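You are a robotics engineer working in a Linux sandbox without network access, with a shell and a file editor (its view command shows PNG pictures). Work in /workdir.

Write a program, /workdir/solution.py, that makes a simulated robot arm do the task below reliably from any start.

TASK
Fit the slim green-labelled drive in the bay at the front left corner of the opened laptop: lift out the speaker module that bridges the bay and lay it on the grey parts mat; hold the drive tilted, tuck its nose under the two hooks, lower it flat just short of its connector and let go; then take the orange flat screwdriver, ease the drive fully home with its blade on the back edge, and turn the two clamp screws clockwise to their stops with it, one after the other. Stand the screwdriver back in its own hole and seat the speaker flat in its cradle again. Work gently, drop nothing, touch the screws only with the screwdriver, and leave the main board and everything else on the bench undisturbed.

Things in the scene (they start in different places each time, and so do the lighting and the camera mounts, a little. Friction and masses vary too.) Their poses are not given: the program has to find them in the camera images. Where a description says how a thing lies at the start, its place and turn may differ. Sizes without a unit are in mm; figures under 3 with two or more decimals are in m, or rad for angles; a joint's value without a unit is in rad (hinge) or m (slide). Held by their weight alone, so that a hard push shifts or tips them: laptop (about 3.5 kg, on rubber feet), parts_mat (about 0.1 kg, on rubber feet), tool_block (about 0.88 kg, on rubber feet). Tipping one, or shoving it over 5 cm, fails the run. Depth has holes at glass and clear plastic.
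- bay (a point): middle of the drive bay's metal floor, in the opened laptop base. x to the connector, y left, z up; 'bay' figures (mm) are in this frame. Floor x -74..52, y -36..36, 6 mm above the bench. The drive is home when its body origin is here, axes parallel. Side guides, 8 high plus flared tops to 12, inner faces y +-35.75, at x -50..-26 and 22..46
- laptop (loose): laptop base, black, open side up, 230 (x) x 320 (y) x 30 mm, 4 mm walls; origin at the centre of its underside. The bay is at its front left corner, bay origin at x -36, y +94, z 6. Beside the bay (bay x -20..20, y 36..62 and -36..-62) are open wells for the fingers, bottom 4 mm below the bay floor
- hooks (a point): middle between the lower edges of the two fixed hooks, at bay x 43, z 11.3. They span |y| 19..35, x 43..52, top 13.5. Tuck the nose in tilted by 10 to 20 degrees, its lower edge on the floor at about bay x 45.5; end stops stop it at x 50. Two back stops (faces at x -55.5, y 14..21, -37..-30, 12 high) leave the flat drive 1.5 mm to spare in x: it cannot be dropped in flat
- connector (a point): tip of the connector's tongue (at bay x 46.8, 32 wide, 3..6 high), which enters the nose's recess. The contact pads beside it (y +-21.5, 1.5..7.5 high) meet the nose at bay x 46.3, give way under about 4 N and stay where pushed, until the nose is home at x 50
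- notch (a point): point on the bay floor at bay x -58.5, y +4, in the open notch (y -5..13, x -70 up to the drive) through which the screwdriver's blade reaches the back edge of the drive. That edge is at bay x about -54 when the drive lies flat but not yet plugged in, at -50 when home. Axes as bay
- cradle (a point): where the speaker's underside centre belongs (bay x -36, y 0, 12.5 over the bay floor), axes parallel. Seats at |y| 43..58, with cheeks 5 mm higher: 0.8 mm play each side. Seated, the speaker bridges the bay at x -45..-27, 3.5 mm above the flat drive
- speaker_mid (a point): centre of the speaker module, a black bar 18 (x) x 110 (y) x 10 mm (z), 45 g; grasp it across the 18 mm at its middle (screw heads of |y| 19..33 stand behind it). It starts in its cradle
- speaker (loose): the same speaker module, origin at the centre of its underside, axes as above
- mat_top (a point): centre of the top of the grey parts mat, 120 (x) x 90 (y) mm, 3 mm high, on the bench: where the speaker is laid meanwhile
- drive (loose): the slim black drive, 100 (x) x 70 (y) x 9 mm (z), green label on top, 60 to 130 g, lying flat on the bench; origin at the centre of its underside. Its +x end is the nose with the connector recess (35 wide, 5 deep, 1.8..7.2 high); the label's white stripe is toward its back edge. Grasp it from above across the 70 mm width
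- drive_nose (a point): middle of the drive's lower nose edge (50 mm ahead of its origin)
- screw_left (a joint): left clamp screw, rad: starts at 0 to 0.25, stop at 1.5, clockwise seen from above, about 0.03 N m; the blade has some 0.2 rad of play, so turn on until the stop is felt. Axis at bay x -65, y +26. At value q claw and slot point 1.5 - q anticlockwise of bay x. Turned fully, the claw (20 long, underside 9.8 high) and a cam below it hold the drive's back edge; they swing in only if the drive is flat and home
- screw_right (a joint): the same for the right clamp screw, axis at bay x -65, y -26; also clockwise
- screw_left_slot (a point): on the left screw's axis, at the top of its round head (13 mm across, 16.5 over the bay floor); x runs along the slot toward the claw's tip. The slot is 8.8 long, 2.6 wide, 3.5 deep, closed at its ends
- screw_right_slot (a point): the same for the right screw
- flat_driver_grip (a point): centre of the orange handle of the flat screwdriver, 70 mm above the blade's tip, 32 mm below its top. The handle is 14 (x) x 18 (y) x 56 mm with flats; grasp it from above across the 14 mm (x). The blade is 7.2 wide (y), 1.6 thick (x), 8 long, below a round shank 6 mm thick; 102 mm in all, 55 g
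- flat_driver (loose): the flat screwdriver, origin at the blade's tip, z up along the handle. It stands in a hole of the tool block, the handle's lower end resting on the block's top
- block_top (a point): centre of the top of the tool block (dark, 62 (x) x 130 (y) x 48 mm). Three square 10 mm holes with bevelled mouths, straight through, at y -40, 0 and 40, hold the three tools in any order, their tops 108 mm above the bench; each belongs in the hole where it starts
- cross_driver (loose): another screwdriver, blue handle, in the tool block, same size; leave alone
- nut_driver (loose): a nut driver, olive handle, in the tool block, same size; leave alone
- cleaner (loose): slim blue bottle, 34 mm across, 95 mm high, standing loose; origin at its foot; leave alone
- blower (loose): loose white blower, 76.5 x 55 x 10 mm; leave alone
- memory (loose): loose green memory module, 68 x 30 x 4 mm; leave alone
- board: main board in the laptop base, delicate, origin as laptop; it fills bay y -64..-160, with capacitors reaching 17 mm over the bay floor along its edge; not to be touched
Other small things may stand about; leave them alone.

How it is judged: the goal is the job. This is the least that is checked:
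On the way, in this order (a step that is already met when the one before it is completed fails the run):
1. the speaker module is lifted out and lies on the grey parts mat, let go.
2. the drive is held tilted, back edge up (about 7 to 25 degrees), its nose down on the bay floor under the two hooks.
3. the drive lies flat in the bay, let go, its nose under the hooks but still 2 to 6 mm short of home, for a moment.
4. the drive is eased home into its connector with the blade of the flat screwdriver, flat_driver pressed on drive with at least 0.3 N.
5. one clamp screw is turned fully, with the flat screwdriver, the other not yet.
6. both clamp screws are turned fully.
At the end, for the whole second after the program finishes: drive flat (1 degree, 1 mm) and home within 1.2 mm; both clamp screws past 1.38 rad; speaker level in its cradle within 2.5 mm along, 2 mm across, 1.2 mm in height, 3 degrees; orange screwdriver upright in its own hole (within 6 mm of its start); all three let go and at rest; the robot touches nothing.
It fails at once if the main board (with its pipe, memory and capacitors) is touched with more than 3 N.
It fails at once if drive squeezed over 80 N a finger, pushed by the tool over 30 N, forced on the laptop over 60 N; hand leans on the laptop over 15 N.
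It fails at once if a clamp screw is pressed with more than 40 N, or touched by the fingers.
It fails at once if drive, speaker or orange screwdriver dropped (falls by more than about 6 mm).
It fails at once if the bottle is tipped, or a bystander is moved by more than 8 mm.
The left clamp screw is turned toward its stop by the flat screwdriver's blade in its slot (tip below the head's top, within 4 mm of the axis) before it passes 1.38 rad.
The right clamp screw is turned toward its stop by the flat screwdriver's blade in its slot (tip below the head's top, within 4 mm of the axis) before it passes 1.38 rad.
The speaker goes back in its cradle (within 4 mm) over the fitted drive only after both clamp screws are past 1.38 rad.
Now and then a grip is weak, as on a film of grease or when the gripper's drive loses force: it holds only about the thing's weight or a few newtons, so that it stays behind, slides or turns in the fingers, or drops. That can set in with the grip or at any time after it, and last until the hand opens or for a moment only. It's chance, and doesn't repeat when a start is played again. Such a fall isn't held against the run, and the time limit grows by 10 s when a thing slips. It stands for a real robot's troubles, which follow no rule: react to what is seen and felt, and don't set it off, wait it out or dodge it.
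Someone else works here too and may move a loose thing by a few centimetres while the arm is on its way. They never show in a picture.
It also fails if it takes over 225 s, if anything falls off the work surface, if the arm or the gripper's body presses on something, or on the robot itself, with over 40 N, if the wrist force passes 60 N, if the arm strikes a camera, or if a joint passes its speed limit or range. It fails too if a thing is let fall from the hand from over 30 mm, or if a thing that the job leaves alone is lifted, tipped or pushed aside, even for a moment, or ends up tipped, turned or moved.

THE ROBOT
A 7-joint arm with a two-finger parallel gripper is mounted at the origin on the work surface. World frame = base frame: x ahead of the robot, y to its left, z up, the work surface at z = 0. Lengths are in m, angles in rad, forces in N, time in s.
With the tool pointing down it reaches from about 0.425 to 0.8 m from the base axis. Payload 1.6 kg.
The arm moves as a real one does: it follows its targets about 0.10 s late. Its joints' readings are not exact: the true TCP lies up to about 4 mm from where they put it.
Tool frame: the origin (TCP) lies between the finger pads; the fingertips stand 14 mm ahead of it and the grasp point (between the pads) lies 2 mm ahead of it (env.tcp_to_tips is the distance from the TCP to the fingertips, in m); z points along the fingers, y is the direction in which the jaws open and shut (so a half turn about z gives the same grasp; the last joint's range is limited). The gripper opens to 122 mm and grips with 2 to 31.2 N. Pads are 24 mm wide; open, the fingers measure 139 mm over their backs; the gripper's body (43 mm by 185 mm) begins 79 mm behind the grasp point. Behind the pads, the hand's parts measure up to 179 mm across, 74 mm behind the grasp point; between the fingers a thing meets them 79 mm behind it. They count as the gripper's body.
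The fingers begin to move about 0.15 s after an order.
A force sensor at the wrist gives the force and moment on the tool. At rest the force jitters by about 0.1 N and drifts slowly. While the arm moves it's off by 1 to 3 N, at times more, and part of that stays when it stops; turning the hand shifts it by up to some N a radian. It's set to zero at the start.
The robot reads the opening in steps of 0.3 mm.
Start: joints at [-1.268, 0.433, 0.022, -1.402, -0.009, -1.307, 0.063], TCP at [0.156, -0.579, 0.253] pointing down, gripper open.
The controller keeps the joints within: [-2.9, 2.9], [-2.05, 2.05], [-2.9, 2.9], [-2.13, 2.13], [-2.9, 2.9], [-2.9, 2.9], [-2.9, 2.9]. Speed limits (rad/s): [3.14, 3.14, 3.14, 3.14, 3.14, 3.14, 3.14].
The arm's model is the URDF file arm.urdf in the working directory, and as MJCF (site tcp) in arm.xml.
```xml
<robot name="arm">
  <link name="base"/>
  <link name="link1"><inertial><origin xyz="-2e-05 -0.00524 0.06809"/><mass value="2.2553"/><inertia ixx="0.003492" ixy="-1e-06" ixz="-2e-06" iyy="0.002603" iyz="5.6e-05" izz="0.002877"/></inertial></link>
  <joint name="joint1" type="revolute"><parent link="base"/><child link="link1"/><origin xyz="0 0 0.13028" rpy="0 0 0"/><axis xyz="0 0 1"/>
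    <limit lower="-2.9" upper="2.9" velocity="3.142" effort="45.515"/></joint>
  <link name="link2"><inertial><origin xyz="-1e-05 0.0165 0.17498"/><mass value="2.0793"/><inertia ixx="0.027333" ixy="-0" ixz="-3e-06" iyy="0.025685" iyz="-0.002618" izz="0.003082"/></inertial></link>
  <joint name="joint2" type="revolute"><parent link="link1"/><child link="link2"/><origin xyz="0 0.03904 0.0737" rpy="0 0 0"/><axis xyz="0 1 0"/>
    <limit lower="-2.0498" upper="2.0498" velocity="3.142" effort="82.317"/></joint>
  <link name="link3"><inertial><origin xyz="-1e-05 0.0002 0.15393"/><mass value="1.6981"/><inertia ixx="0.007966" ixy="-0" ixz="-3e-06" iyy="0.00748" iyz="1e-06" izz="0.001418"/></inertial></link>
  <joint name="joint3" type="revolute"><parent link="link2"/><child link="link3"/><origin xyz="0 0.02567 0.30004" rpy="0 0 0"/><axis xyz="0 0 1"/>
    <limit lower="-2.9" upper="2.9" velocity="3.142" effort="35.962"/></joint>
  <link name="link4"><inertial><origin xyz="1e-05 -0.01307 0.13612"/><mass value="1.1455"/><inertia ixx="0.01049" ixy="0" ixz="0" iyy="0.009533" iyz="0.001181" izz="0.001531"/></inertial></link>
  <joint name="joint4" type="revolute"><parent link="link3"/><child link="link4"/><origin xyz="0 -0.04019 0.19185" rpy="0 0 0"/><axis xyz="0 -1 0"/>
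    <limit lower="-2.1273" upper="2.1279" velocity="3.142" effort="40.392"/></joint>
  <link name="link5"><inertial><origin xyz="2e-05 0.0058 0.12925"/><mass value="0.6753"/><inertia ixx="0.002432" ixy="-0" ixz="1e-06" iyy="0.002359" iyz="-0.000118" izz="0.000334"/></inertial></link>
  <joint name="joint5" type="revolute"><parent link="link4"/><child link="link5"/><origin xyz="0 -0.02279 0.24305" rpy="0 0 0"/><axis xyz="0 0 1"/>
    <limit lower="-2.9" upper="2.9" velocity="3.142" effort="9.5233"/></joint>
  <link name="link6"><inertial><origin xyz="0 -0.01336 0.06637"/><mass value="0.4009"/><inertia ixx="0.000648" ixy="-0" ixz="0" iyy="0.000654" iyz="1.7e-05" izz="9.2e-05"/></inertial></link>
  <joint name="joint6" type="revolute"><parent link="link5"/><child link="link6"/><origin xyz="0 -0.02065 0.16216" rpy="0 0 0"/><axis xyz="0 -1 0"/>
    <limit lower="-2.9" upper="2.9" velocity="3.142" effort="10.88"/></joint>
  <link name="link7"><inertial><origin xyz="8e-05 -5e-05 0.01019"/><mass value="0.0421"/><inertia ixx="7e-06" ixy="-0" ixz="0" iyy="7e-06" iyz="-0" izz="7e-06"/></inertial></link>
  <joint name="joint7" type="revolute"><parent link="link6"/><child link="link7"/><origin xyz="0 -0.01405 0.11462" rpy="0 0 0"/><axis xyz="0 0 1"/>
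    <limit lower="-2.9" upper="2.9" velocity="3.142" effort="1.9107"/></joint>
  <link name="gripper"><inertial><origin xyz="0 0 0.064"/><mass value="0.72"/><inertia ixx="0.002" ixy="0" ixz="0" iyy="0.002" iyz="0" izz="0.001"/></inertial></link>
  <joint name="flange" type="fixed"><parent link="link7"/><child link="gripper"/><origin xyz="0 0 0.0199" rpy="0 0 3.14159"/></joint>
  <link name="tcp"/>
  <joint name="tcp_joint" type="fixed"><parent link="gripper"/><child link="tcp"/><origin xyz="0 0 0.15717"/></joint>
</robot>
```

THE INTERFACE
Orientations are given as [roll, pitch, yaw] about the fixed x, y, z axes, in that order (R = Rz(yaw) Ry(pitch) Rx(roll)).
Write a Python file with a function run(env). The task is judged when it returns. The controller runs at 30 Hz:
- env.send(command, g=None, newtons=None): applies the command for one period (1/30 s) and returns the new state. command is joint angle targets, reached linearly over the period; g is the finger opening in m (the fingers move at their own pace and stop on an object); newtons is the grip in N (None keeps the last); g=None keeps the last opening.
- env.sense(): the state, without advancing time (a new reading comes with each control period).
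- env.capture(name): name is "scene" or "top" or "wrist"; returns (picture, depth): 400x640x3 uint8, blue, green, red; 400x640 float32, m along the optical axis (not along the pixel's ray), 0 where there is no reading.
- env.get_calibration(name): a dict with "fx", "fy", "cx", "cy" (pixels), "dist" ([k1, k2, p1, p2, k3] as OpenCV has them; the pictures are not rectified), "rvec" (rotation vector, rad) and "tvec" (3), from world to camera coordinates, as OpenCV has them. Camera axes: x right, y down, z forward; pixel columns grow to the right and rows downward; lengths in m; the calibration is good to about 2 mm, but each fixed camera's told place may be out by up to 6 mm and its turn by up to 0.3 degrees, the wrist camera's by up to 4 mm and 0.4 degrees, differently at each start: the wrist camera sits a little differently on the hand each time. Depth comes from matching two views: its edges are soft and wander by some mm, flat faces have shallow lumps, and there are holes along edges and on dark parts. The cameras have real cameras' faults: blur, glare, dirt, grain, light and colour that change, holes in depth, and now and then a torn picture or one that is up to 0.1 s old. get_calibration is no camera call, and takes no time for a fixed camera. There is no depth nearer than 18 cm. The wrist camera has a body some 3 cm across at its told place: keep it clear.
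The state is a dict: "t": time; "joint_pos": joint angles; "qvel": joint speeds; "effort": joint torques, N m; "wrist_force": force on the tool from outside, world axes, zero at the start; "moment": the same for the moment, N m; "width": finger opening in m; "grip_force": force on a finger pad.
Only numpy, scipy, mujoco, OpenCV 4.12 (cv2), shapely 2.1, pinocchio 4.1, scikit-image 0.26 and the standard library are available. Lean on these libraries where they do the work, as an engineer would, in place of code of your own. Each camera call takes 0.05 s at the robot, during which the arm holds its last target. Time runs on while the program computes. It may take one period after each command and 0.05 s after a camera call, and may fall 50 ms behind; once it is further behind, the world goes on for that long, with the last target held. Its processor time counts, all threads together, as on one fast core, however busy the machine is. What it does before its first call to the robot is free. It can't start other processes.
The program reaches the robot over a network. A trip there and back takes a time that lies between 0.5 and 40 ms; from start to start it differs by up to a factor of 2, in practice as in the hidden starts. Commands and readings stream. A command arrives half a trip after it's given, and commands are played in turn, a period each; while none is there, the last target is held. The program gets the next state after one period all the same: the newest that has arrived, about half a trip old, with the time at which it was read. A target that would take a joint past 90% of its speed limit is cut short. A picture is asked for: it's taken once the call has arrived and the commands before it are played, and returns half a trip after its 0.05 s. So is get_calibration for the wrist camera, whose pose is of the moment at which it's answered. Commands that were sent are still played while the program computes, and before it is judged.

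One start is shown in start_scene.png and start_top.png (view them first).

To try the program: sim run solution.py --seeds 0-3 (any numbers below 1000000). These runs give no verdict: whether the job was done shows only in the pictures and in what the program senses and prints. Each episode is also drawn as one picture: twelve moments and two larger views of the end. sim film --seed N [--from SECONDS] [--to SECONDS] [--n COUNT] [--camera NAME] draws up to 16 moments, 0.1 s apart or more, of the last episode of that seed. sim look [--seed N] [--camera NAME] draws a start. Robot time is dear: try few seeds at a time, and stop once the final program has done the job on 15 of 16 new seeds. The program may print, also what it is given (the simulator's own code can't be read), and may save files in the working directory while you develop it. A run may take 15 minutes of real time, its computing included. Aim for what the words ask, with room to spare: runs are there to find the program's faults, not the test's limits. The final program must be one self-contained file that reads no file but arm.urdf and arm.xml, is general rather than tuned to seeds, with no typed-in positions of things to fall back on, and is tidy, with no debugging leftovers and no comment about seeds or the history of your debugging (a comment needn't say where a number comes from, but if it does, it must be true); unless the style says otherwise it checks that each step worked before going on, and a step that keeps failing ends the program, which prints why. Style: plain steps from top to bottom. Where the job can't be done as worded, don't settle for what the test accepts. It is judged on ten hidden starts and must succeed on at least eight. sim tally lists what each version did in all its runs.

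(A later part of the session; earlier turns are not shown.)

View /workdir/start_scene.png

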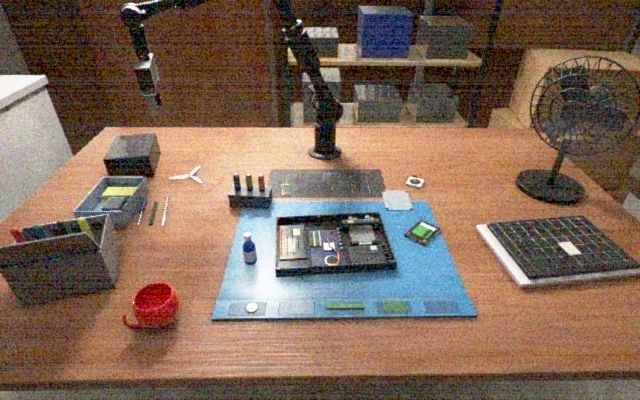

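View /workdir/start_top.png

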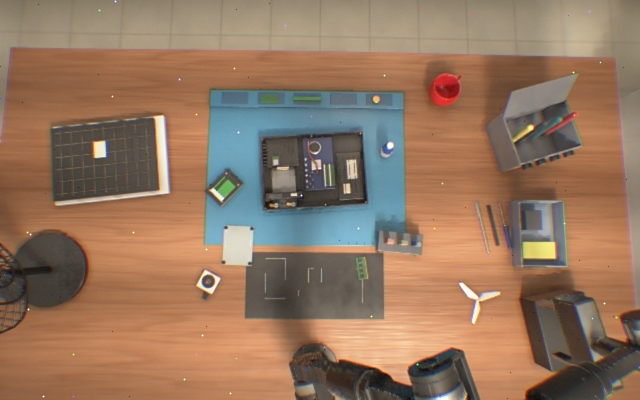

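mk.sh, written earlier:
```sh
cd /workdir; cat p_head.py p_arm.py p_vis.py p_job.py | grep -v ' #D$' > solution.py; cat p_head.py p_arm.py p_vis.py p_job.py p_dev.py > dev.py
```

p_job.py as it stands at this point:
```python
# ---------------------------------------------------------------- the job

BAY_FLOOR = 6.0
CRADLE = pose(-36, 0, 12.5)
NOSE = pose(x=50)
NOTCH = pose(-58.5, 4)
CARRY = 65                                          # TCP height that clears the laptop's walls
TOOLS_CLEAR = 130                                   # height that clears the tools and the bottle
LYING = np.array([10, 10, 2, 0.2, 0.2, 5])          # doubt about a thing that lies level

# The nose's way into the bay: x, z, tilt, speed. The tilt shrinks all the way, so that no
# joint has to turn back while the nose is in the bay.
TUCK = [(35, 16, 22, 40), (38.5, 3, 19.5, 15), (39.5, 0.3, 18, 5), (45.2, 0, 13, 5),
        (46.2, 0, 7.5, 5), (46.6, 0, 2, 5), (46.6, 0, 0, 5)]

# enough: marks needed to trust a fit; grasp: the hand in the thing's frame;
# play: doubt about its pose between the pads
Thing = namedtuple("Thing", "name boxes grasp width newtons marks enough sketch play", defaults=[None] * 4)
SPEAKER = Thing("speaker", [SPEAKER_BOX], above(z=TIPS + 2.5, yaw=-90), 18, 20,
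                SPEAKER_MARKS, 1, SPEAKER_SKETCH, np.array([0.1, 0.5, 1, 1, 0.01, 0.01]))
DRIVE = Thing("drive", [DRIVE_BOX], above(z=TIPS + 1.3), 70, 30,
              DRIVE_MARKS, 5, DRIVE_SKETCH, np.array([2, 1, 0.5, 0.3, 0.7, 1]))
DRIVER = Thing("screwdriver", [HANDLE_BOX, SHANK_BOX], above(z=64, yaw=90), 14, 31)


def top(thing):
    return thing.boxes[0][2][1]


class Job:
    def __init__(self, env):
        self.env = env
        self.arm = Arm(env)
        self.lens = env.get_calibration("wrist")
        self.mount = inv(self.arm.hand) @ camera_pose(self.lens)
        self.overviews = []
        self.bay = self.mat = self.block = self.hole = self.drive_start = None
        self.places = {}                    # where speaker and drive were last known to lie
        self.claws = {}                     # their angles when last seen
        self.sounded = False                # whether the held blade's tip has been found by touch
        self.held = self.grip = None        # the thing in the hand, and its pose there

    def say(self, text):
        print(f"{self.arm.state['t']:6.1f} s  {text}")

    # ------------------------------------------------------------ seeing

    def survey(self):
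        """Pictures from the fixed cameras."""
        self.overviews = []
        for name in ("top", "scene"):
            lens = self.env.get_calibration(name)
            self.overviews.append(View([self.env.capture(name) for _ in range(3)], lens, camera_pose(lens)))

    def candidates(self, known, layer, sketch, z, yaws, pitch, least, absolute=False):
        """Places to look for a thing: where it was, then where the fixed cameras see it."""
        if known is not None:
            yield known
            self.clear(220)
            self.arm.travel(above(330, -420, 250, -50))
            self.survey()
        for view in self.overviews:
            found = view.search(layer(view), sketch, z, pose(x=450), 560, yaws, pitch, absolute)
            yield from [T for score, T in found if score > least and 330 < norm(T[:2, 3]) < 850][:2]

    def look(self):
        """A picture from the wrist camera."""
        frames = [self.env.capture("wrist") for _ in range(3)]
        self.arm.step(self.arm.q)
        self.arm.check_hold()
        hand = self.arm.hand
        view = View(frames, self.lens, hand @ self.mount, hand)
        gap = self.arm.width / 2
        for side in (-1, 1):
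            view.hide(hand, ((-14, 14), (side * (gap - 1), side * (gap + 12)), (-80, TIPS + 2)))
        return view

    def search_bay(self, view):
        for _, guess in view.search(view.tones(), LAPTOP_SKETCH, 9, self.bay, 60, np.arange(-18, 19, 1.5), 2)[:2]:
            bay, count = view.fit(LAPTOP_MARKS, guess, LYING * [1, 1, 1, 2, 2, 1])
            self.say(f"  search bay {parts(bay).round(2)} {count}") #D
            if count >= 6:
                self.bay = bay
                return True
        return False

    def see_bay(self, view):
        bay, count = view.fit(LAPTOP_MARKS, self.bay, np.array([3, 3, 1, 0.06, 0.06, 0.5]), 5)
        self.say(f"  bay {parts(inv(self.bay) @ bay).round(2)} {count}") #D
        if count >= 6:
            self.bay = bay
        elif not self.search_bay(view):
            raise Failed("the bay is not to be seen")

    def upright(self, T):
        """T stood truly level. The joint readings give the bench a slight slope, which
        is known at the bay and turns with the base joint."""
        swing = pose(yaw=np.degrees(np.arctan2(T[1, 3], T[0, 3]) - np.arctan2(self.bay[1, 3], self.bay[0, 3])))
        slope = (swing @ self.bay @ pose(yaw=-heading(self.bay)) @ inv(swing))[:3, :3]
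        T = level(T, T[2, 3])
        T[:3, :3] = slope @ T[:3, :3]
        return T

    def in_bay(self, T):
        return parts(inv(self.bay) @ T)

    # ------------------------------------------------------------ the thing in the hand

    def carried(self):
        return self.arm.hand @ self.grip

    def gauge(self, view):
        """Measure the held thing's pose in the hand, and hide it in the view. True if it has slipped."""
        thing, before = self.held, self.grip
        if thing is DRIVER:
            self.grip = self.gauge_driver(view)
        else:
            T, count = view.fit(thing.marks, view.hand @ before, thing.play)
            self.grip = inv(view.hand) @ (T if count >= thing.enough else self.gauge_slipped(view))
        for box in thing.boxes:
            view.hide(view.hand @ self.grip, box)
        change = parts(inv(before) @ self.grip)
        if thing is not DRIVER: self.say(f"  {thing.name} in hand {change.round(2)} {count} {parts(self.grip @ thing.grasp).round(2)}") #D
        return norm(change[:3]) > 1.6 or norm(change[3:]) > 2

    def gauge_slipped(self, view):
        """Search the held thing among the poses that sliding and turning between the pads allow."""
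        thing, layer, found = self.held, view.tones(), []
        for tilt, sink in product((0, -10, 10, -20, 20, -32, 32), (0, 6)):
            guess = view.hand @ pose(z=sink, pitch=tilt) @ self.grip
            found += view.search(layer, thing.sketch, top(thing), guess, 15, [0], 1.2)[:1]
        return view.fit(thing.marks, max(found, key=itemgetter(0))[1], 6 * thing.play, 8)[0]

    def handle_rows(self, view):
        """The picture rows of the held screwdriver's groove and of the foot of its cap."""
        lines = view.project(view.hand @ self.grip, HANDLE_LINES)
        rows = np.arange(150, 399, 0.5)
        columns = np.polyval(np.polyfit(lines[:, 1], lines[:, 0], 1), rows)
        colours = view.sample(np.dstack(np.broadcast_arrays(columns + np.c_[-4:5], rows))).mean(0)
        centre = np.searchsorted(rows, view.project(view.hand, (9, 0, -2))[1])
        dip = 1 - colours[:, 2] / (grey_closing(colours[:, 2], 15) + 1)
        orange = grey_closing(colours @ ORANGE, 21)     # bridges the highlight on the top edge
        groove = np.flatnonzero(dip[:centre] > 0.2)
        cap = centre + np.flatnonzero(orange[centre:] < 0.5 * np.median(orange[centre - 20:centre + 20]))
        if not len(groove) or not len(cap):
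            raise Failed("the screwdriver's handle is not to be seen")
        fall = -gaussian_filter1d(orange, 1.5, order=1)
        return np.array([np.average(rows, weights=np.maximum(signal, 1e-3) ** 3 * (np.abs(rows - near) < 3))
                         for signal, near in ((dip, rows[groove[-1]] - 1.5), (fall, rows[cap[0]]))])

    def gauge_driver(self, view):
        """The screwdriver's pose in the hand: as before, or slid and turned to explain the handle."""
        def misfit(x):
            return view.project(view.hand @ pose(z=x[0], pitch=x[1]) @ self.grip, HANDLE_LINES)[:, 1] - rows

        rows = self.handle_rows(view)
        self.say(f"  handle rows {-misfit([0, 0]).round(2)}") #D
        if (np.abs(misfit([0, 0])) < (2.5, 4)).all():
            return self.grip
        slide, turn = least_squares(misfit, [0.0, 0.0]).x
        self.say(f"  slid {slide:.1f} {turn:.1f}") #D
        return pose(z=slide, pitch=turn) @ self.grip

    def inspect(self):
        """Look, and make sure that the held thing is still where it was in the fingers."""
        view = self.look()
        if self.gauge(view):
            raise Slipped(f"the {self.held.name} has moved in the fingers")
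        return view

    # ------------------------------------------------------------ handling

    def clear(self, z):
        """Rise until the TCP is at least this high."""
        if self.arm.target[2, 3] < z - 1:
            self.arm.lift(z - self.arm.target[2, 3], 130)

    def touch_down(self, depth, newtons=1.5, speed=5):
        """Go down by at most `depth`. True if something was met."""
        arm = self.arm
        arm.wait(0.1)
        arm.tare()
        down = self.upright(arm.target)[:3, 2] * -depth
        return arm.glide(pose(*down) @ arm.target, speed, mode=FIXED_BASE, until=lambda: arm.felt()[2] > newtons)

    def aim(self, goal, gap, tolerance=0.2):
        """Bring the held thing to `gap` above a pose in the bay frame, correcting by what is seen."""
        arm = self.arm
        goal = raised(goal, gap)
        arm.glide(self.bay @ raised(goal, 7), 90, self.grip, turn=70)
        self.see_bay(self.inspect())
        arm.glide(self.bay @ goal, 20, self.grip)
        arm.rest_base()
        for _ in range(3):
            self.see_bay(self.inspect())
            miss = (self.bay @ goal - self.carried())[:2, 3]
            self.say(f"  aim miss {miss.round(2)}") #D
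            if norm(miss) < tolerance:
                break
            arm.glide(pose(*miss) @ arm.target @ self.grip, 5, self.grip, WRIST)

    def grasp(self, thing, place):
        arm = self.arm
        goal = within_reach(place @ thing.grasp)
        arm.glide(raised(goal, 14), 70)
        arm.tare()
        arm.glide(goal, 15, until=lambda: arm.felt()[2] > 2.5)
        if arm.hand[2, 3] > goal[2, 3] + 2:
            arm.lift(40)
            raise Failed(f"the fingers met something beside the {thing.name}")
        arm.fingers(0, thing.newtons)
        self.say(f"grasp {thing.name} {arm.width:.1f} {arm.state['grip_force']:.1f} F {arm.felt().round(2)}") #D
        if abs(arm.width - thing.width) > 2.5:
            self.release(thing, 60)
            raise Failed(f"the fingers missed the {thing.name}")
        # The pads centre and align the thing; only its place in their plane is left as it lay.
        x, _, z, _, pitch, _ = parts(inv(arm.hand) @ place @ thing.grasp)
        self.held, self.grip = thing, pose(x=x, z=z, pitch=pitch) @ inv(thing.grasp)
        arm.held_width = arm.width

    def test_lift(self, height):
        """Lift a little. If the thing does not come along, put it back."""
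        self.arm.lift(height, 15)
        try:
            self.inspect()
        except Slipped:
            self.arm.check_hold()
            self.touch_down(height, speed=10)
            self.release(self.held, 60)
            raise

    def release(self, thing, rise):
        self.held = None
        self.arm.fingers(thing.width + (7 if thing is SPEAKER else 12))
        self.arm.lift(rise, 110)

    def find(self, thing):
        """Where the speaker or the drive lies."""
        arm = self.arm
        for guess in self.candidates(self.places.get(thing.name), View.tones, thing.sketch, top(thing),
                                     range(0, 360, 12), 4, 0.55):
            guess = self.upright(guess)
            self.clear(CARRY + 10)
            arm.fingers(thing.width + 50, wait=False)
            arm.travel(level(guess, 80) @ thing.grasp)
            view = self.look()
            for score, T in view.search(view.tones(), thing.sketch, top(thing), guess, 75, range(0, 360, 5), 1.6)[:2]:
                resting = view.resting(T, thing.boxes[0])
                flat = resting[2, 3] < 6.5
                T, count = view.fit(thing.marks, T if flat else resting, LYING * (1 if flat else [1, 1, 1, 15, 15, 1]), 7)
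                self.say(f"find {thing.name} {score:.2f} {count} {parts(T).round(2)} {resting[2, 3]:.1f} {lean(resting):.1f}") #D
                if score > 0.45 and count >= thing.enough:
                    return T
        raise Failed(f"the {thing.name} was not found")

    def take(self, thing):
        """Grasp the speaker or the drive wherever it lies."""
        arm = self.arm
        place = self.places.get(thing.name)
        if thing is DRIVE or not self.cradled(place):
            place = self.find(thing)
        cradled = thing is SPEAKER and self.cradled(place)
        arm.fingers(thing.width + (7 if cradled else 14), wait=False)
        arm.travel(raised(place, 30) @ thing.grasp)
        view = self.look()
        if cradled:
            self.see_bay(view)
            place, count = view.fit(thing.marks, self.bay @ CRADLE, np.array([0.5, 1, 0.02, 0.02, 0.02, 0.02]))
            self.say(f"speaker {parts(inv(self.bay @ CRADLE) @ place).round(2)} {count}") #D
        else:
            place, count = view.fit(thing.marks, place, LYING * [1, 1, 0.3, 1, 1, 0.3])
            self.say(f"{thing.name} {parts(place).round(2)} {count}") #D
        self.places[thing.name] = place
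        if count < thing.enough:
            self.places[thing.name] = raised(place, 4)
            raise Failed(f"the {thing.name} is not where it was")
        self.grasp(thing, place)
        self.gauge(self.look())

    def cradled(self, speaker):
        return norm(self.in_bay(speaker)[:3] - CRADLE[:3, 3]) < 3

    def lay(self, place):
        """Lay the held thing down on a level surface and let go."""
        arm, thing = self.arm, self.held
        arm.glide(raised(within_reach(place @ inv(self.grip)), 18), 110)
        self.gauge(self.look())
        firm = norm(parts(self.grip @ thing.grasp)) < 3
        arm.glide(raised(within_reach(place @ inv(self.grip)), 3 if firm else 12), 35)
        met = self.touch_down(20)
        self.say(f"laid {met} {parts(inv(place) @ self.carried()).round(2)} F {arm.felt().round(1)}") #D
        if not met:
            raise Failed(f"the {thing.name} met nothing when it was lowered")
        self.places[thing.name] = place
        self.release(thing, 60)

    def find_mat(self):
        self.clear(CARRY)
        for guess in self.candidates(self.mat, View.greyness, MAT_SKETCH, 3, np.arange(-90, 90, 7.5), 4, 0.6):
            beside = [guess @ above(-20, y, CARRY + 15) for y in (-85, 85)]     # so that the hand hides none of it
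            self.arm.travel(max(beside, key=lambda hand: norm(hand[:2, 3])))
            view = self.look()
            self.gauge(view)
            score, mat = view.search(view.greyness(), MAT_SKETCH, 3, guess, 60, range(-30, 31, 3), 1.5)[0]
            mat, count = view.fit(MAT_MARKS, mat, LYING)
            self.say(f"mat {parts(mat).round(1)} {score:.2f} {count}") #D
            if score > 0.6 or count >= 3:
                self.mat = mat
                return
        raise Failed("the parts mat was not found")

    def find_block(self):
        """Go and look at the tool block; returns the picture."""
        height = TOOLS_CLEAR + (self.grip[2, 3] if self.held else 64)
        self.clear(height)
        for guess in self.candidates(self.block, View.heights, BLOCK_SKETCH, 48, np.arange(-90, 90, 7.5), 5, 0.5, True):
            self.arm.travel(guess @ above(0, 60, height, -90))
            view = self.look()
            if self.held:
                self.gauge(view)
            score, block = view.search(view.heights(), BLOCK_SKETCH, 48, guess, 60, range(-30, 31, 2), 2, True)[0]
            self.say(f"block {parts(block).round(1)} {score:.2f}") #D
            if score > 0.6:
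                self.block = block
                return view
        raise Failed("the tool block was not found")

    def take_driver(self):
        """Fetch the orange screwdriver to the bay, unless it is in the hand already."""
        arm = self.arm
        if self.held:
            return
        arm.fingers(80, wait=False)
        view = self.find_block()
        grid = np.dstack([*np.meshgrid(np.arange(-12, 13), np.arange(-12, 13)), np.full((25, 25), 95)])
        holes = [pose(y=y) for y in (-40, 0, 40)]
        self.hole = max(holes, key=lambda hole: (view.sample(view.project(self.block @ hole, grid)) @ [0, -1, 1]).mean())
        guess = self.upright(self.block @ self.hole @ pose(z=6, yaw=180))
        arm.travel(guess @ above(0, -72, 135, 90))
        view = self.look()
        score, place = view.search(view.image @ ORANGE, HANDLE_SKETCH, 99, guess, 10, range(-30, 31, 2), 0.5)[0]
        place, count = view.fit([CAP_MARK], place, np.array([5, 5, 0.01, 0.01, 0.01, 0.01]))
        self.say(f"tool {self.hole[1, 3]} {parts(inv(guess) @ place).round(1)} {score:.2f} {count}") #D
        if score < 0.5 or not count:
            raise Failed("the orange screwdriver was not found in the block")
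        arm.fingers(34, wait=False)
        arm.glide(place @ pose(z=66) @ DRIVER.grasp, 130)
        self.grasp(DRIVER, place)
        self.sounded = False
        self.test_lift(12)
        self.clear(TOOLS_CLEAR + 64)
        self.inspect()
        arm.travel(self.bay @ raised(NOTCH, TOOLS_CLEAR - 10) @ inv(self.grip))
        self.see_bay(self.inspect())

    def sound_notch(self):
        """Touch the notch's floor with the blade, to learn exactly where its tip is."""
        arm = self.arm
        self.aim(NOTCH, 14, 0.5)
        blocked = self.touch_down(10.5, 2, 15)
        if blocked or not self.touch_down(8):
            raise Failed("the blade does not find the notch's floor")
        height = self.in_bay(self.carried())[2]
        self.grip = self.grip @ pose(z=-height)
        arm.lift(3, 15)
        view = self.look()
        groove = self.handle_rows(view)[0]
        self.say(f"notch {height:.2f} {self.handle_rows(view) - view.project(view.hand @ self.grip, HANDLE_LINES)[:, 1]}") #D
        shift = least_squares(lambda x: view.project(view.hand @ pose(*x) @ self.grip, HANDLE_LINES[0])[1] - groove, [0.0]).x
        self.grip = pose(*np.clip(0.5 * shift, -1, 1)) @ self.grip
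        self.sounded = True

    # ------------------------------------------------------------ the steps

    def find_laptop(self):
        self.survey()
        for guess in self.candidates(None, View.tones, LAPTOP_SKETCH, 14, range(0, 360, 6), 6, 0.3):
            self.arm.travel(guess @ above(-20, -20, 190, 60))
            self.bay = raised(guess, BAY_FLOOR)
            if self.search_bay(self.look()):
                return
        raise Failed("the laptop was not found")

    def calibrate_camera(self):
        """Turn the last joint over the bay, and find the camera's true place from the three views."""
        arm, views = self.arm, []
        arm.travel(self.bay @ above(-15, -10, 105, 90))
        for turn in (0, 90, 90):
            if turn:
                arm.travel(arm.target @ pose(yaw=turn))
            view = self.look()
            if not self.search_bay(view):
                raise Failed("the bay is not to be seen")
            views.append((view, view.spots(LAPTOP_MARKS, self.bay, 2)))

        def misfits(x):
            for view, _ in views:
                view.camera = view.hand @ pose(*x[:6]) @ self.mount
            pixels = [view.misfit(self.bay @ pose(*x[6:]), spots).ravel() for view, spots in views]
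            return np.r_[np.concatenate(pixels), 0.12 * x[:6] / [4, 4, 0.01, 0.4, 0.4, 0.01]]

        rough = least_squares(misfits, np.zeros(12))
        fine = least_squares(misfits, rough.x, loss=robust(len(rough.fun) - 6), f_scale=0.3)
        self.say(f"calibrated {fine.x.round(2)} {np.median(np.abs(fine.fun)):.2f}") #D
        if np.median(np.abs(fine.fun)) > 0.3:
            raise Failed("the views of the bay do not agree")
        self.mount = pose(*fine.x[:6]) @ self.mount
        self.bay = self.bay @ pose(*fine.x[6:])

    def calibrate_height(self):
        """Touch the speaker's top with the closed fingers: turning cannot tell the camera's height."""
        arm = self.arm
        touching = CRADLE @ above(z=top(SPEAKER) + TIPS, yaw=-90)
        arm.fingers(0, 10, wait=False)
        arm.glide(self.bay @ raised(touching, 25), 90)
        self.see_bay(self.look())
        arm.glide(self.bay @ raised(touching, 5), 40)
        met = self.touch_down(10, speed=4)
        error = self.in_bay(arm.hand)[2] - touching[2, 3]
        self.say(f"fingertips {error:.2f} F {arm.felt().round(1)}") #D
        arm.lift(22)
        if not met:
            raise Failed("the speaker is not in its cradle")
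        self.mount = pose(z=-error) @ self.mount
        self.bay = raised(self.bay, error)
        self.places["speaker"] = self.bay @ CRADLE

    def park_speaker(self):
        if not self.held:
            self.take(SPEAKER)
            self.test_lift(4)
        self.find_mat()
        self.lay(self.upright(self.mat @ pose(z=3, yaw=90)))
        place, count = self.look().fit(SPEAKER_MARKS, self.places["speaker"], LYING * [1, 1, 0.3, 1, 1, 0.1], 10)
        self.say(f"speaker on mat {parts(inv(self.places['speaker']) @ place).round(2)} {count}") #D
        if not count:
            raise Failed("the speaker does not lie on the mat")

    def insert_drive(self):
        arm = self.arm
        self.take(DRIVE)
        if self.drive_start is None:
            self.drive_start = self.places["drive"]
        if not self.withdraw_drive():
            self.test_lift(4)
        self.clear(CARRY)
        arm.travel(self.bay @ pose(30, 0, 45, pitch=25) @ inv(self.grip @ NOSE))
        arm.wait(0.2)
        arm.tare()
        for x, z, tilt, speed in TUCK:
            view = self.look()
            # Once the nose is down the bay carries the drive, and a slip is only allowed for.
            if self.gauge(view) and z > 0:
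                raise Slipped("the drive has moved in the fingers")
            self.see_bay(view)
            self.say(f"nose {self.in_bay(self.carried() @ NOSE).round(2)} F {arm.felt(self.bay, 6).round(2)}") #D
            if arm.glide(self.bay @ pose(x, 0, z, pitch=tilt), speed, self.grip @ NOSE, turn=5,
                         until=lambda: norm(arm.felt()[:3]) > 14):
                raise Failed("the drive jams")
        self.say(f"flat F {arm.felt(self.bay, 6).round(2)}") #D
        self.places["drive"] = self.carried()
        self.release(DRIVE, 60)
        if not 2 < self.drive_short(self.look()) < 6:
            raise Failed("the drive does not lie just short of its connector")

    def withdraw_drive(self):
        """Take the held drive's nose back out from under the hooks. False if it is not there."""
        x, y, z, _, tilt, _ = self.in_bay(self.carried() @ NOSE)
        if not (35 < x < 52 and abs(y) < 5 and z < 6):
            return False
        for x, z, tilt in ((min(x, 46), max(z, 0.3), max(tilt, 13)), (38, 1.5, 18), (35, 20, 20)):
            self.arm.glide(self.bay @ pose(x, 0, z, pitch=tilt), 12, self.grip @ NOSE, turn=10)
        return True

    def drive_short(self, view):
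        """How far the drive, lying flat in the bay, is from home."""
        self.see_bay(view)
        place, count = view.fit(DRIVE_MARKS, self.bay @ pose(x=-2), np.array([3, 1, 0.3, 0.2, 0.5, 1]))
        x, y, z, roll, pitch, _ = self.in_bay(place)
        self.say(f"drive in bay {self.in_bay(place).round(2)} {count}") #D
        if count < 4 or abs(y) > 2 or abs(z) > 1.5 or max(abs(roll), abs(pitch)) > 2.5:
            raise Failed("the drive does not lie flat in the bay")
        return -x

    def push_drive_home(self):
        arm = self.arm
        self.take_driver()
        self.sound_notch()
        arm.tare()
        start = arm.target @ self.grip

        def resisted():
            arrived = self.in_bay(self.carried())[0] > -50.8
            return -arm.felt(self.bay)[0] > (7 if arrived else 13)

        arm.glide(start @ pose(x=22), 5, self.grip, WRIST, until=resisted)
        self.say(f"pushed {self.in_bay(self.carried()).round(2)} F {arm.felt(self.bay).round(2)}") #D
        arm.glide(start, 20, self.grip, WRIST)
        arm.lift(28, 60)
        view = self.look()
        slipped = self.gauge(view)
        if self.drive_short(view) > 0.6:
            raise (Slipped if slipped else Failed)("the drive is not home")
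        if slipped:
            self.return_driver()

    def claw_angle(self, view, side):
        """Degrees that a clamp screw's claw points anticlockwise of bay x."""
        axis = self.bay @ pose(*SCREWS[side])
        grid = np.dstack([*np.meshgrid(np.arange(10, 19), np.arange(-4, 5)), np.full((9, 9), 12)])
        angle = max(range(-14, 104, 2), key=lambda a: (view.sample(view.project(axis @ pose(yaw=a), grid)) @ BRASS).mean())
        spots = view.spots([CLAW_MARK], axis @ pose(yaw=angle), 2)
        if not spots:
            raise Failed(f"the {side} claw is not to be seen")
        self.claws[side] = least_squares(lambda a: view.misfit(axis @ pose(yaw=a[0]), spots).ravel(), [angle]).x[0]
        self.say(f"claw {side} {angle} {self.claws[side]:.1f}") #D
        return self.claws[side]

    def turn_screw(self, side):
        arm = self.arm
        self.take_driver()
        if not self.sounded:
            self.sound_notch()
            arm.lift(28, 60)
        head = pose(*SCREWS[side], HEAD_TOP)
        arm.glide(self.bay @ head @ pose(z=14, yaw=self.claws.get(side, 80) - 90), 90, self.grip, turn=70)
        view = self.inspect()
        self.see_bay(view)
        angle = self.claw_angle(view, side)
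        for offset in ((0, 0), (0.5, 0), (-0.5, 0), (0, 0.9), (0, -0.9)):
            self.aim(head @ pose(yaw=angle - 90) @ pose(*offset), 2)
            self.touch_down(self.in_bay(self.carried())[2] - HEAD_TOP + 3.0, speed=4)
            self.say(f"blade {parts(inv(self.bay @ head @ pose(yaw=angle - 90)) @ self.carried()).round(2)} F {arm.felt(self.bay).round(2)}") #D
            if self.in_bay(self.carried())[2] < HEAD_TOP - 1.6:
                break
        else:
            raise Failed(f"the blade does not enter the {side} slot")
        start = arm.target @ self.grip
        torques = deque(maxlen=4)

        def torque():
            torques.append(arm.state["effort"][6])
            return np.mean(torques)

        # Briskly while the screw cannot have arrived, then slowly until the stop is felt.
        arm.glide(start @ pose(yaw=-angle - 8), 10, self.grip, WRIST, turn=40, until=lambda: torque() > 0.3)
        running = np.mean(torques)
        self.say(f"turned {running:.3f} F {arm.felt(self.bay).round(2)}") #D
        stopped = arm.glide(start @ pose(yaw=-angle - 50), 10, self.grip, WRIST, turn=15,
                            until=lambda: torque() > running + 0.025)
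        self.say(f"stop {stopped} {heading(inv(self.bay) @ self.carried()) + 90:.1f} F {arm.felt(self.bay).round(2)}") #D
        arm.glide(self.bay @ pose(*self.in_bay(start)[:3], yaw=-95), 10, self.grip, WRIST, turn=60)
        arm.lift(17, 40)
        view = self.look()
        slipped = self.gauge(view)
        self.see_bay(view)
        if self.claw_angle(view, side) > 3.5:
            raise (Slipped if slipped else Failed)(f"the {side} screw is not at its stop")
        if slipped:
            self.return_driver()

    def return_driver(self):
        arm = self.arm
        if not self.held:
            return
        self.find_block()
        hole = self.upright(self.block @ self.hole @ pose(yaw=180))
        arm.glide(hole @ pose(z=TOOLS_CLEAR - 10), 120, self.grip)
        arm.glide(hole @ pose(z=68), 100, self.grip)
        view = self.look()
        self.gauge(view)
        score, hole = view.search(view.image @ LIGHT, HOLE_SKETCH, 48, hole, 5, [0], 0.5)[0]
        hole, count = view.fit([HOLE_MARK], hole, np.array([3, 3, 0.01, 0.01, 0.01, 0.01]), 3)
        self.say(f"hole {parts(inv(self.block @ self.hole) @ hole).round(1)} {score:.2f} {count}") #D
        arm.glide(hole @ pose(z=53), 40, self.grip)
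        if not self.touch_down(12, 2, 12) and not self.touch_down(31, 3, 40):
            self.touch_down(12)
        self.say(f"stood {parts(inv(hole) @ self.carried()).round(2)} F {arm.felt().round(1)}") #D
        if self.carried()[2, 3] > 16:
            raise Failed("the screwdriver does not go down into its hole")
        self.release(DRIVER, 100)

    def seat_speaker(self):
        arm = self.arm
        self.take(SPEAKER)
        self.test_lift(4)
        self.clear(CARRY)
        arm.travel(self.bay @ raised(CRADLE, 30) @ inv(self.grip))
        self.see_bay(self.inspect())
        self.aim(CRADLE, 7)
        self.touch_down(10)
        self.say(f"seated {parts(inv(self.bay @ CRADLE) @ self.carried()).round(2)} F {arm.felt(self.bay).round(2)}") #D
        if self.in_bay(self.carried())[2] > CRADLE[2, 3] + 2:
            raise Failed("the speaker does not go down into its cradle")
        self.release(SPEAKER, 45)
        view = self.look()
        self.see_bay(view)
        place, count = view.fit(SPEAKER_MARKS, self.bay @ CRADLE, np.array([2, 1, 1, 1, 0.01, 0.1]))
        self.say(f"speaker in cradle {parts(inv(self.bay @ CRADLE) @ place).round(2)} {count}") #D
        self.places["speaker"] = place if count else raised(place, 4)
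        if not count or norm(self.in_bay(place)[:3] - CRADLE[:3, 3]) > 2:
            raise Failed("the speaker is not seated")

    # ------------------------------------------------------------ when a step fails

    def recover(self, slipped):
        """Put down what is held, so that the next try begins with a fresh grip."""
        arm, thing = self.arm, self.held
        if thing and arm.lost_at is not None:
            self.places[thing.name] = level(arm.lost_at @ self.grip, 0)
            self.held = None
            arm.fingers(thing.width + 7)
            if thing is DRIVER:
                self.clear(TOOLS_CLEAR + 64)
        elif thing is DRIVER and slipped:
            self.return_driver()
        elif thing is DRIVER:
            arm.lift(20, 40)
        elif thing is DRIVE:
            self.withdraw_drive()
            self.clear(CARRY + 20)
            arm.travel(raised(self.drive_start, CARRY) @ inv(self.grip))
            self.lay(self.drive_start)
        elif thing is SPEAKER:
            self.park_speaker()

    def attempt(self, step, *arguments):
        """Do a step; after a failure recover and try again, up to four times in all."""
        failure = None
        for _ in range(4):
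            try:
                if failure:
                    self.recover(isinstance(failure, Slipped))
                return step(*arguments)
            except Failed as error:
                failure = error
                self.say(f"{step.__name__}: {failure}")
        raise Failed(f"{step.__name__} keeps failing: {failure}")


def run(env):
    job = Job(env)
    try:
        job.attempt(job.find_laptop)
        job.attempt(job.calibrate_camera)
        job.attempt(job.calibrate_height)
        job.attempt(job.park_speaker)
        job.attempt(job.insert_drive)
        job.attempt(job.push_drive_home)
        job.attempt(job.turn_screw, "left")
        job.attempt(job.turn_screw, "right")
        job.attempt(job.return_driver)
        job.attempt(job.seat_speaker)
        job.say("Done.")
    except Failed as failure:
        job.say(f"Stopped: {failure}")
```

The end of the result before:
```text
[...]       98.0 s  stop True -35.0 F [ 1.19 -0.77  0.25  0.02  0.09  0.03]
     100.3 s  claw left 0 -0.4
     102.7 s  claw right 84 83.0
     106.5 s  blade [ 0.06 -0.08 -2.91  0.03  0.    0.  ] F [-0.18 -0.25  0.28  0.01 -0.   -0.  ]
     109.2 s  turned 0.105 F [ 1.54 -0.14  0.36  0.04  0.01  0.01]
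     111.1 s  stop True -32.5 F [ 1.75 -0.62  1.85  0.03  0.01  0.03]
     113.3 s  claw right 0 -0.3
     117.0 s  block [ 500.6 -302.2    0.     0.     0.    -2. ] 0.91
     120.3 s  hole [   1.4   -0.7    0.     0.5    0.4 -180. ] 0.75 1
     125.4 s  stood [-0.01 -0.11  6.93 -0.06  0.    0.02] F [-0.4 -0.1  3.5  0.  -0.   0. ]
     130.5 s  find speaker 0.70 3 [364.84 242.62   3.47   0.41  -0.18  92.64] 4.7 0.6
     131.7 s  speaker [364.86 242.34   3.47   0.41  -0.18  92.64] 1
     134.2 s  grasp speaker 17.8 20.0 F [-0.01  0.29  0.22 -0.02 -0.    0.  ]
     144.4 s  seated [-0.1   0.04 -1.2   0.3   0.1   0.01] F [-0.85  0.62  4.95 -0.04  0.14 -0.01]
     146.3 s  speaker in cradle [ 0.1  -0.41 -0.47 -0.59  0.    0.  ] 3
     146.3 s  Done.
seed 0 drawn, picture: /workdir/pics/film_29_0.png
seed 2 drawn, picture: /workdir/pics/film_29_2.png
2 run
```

```bash
cd /workdir; grep -E "^ +(3[6-9]|4[0-7])\.. s" o.txt | head -12; sed -i 's/- HEAD_TOP + 3.0, speed=4)/- HEAD_TOP + 4.2, speed=4)/' p_job.py; sh mk.sh; cat > f.sh <<'E'
grep -vE "   (bay|aim|search|handle)|in hand|nose|printed|drawn|grasp|speaker on mat|s  (speaker|drive) \[|turned|calibrated" o.txt
E
sim run dev.py --seeds 3-6 > o.txt; sh f.sh
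```

```text
      36.5 s  grasp drive 69.8 30.0 F [-0.17  0.03 -0.05 -0.    0.01  0.01]
      36.7 s    drive in hand [-0.11 -0.02  0.11 -0.11 -0.03  0.1 ] 7 [-0.1  -0.01 -0.12 -0.11  0.03 -0.1 ]
      37.7 s    drive in hand [-0.17  0.02 -3.92  0.03 -0.11  0.05] 7 [-0.3  -0.01  3.8  -0.08  0.13 -0.15]
      40.7 s  insert_drive: the drive has moved in the fingers
      41.7 s  find drive 0.89 7 [609.32 285.26   0.5    0.31  -0.32  24.68] -1.2 0.2
      43.0 s  drive [609.18 284.11  -0.06   0.25  -0.26  24.65] 7
      45.8 s  grasp drive 69.8 30.0 F [ 0.13 -0.4  -0.4  -0.02 -0.01 -0.01]
      46.0 s    drive in hand [ 0.19 -0.02  0.34 -0.15  0.07  0.01] 7 [ 0.2  -0.02 -0.4  -0.15 -0.07 -0.01]
      47.0 s    drive in hand [-0.    0.   -0.03 -0.02  0.02  0.01] 7 [ 0.2  -0.02 -0.37 -0.17 -0.09 -0.02]
      38.5 s  grasp drive 69.8 30.0 F [ 0.67  0.06  0.12  0.    0.01 -0.01]
      38.6 s    drive in hand [-0.14 -0.12 -0.06  0.16  0.2  -0.04] 9 [-0.02  0.16  0.05  0.16 -0.2   0.04]
      39.7 s    drive in hand [ 0.   -0.   -0.04 -0.01  0.02 -0.02] 9 [-0.01  0.16  0.09  0.15 -0.22  0.06]
seed 3: ran (145.12 s, 3.82 s of it while the program computed)
  peaks (forces smoothed over 0.04 s; joint_speed as a share of its limit): {'wrist_N': 7.58, 'joint_speed': 0.72}; upsets: ['parts_mat was moved 25 mm at 22.8 s']
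    TAG 0.4824
      15.5 s  fingertips -0.67 F [-0.3  0.1  3.6  0.   0.   0. ]
      24.5 s  mat [484.2 392.5  -1.1   0.   -0.1  10. ] 0.76 3
      28.4 s  laid True [0.15 0.12 0.94 0.03 0.03 0.02] F [-0.3 -0.4  2.9 -0.   0.  -0. ]
      33.2 s  find drive 0.95 9 [685.49 229.14   0.13   0.49   0.13 -82.57] 0.6 0.9
      53.0 s  flat F [-4.4  -0.74  6.26 -0.19  0.85 -0.01]
      55.1 s  drive in bay [-3.81 -0.17  0.24 -0.03  0.09  0.01] 9
      59.1 s  block [ 401.8 -395.     0.     0.     0.   -37.5] 0.92
      60.6 s  tool -40.0 [-1.   0.7  0.   0.   0.   6. ] 0.88 1
      79.5 s  notch -0.85 [-2.11786418 -2.93689732]
      82.3 s  pushed [-50.25   4.43   1.53  -0.06  -1.48  -0.02] F [-7.43  0.01  1.42  0.03  1.74  0.  ]
      84.8 s  drive in bay [-0.06 -0.3   0.28 -0.11 -0.04  0.09] 8
      86.5 s  claw left 74 73.7
      91.3 s  blade [ 0.08 -0.24 -3.29 -0.11  0.08 -0.02] F [-0.1  -0.18  3.05  0.    0.02 -0.  ]
      95.8 s  stop True -33.7 F [0.76 1.15 5.86 0.05 0.07 0.04]
      98.0 s  claw left 0 -0.5
     100.5 s  claw right 86 84.7
     104.5 s  blade [-0.02 -0.25 -3.42 -0.03 -0.02 -0.03] F [ 0.19  0.06  3.51  0.03  0.03 -0.  ]
     109.3 s  stop True -34.8 F [0.68 1.22 5.17 0.06 0.05 0.04]
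     111.5 s  claw right 0 -0.5
     115.4 s  block [ 401.8 -395.8    0.     0.     0.   -37.5] 0.92
     118.7 s  hole [   1.7    0.3    0.     0.1    0.5 -180. ] 0.71 1
     123.8 s  stood [ 0.01 -0.24  6.76 -0.06 -0.03  0.03] F [-0.6 -0.1  3.7  0.  -0.  -0. ]
     129.0 s  find speaker 0.77 3 [484.06 392.49   1.44   0.38  -0.11 100.87] 4.0 0.4
     141.7 s  seated [ 0.13 -0.17 -1.28  0.06  0.12 -0.01] F [-0.45  0.29  5.18  0.13  0.11 -0.  ]
     143.7 s  speaker in cradle [ 0.59 -0.27 -0.44 -0.5   0.    0.  ] 3
     143.7 s  Done.
seed 4: ran (144.74 s, 3.85 s of it while the program computed)
  peaks (forces smoothed over 0.04 s; joint_speed as a share of its limit): {'wrist_N': 7.42, 'joint_speed': 0.69}
    TAG 0.5047
      14.4 s  fingertips 4.55 F [0.1 0.2 3.3 0.  0.  0. ]
      23.8 s  mat [581.2 324.6  -0.9   0.   -0.1  -3.2] 0.95 3
      28.2 s  laid True [0.1  0.01 0.35 0.   0.03 0.02] F [-0.1 -0.2  1.5 -0.   0.   0. ]
      32.6 s  find drive 0.95 9 [341.71 396.01   0.74   0.57  -0.15  55.62] 0.2 0.2
      52.3 s  flat F [-3.94  0.63  4.61 -0.03  1.02 -0.  ]
      54.5 s  drive in bay [-3.85  0.68  0.25 -0.05  0.43 -0.07] 9
      58.8 s  block [ 455.1 -339.8    0.     0.     0.   -18.5] 0.94
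      60.1 s  tool 40.0 [-0.4 -1.2  0.  -0.   0.  -2. ] 0.88 1
      78.3 s  notch -0.55 [-0.39604045  0.91860387]
      81.0 s  pushed [-50.08   4.03   2.23  -0.12  -1.43  -0.01] F [-7.71 -0.04  1.23  0.01  1.75 -0.01]
      83.6 s  drive in bay [ 0.17  0.62  0.21 -0.05 -0.21  0.11] 8
      85.4 s  claw left 82 82.5
      90.9 s  blade [ 0.07  0.07 -3.35  0.04 -0.01 -0.01] F [-0.85 -0.11  3.72 -0.03  0.18 -0.01]
      95.6 s  stop True -32.8 F [-2.72 -3.11  5.03 -0.16  0.1   0.  ]
      97.8 s  claw left 0 0.1
     100.4 s  claw right 72 72.1
     104.6 s  blade [-0.01  0.15 -3.76  0.02  0.03  0.05] F [-0.33  0.17  2.14 -0.    0.08 -0.  ]
     109.0 s  stop True -32.9 F [-2.89 -1.98  5.22 -0.08  0.09  0.  ]
     111.2 s  claw right 0 0.2
     115.1 s  block [ 455.9 -338.6    0.     0.     0.   -18.5] 0.94
     118.4 s  hole [  -0.4   -0.7   -0.     0.6    0.3 -180. ] 0.83 1
     123.8 s  stood [ 0.01  0.1   6.46 -0.02  0.    0.  ] F [-0.8 -0.1  4.7  0.1  0.1 -0. ]
     128.7 s  find speaker 0.69 3 [581.13 325.15   2.91   0.23  -0.41  86.8 ] 3.5 0.3
     141.3 s  seated [ 0.54  0.04 -0.2  -0.03 -0.04 -0.05] F [-0.23 -0.25  3.67 -0.09  0.11 -0.  ]
     143.2 s  speaker in cradle [ 0.65 -0.08  0.46 -0.44  0.    0.  ] 3
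     143.2 s  Done.
seed 5: ran (33.12 s, 4.88 s of it while the program computed)
  peaks (forces smoothed over 0.04 s; joint_speed as a share of its limit): {'wrist_N': 5.66, 'joint_speed': 0.66}
    TAG 0.4916
      14.9 s  fingertips 2.84 F [-0.1  0.3  4.   0.   0.   0. ]
      23.5 s  mat [369.1 318.4  -0.7   0.1  -0.1   7.3] 0.90 4
      27.4 s  laid True [0.38 0.24 0.76 0.02 0.03 0.03] F [-0.7 -0.1  4.9 -0.1  0.1  0. ]
      29.6 s  insert_drive: the place [531. 360.  95.] is out of reach
      29.6 s  insert_drive: the place [531. 360.  95.] is out of reach
      29.6 s  insert_drive: the place [531. 360.  95.] is out of reach
      29.6 s  insert_drive: the place [531. 360.  95.] is out of reach
      29.6 s  Stopped: insert_drive keeps failing: the place [531. 360.  95.] is out of reach
seed 6: ran (144.63 s, 3.02 s of it while the program computed)
  peaks (forces smoothed over 0.04 s; joint_speed as a share of its limit): {'wrist_N': 7.42, 'joint_speed': 0.7}
    TAG 0.5051
      15.2 s  fingertips -1.54 F [-0.1  0.2  3.1  0.   0.   0. ]
      24.2 s  mat [342.8 277.3  -0.8   0.   -0.1   6.2] 0.92 3
      28.3 s  laid True [0.08 0.04 0.52 0.23 0.17 0.01] F [-0.3  0.1  5.   0.   0.  -0. ]
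      33.2 s  find drive 0.92 9 [478.54 335.73   0.61   0.2   -0.37  74.11] 0.7 0.3
      53.1 s  flat F [-4.04  0.71  5.17  0.14  0.9  -0.02]
      55.2 s  drive in bay [-3.85 -0.16  0.3  -0.02  0.57 -0.04] 9
      59.0 s  block [ 487.9 -426.5    0.     0.     0.    13. ] 0.93
      60.5 s  tool -40.0 [0.2 0.  0.  0.  0.  4. ] 0.88 1
      78.5 s  notch -0.72 [0.16961299 1.73201559]
      81.3 s  pushed [-49.94   3.6    1.74  -0.08  -1.52  -0.04] F [-7.44  0.05  1.37  0.04  1.73 -0.02]
      83.8 s  drive in bay [ 0.12 -0.29  0.32 -0.15  0.1   0.09] 8
      85.5 s  claw left 84 84.9
      90.4 s  blade [ 0.24  0.18 -3.5  -0.04  0.03  0.04] F [-0.61  0.23  4.2   0.03  0.16  0.  ]
      95.1 s  stop True -31.9 F [0.5  3.93 5.66 0.09 0.02 0.18]
      97.3 s  claw left 0 -0.3
      99.9 s  claw right 80 81.4
     104.5 s  blade [ 0.1   0.06 -3.43  0.02 -0.06 -0.02] F [-0.27  0.18  3.97  0.05  0.1  -0.  ]
     109.1 s  stop True -32.1 F [0.59 3.81 5.68 0.13 0.05 0.18]
     111.3 s  claw right 0 0.2
     114.8 s  block [ 486.5 -427.5    0.     0.     0.    13. ] 0.92
     118.1 s  hole [   0.4    0.3    0.     0.6   -0.1 -180. ] 0.76 1
     123.3 s  stood [-0.08 -0.08  6.64 -0.03  0.02  0.02] F [ 0.1  0.1  3.1  0.  -0.  -0. ]
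     128.7 s  find speaker 0.64 3 [342.86 277.87   2.49   0.28  -0.31  95.99] 4.4 0.6
     141.3 s  seated [ 0.08 -0.01 -0.12 -0.05  0.08  0.02] F [-0.43  0.05  4.76  0.05  0.14 -0.  ]
     143.2 s  speaker in cradle [ 0.14  0.06 -0.07 -0.09  0.    0.  ] 2
     143.2 s  Done.
4 run
```

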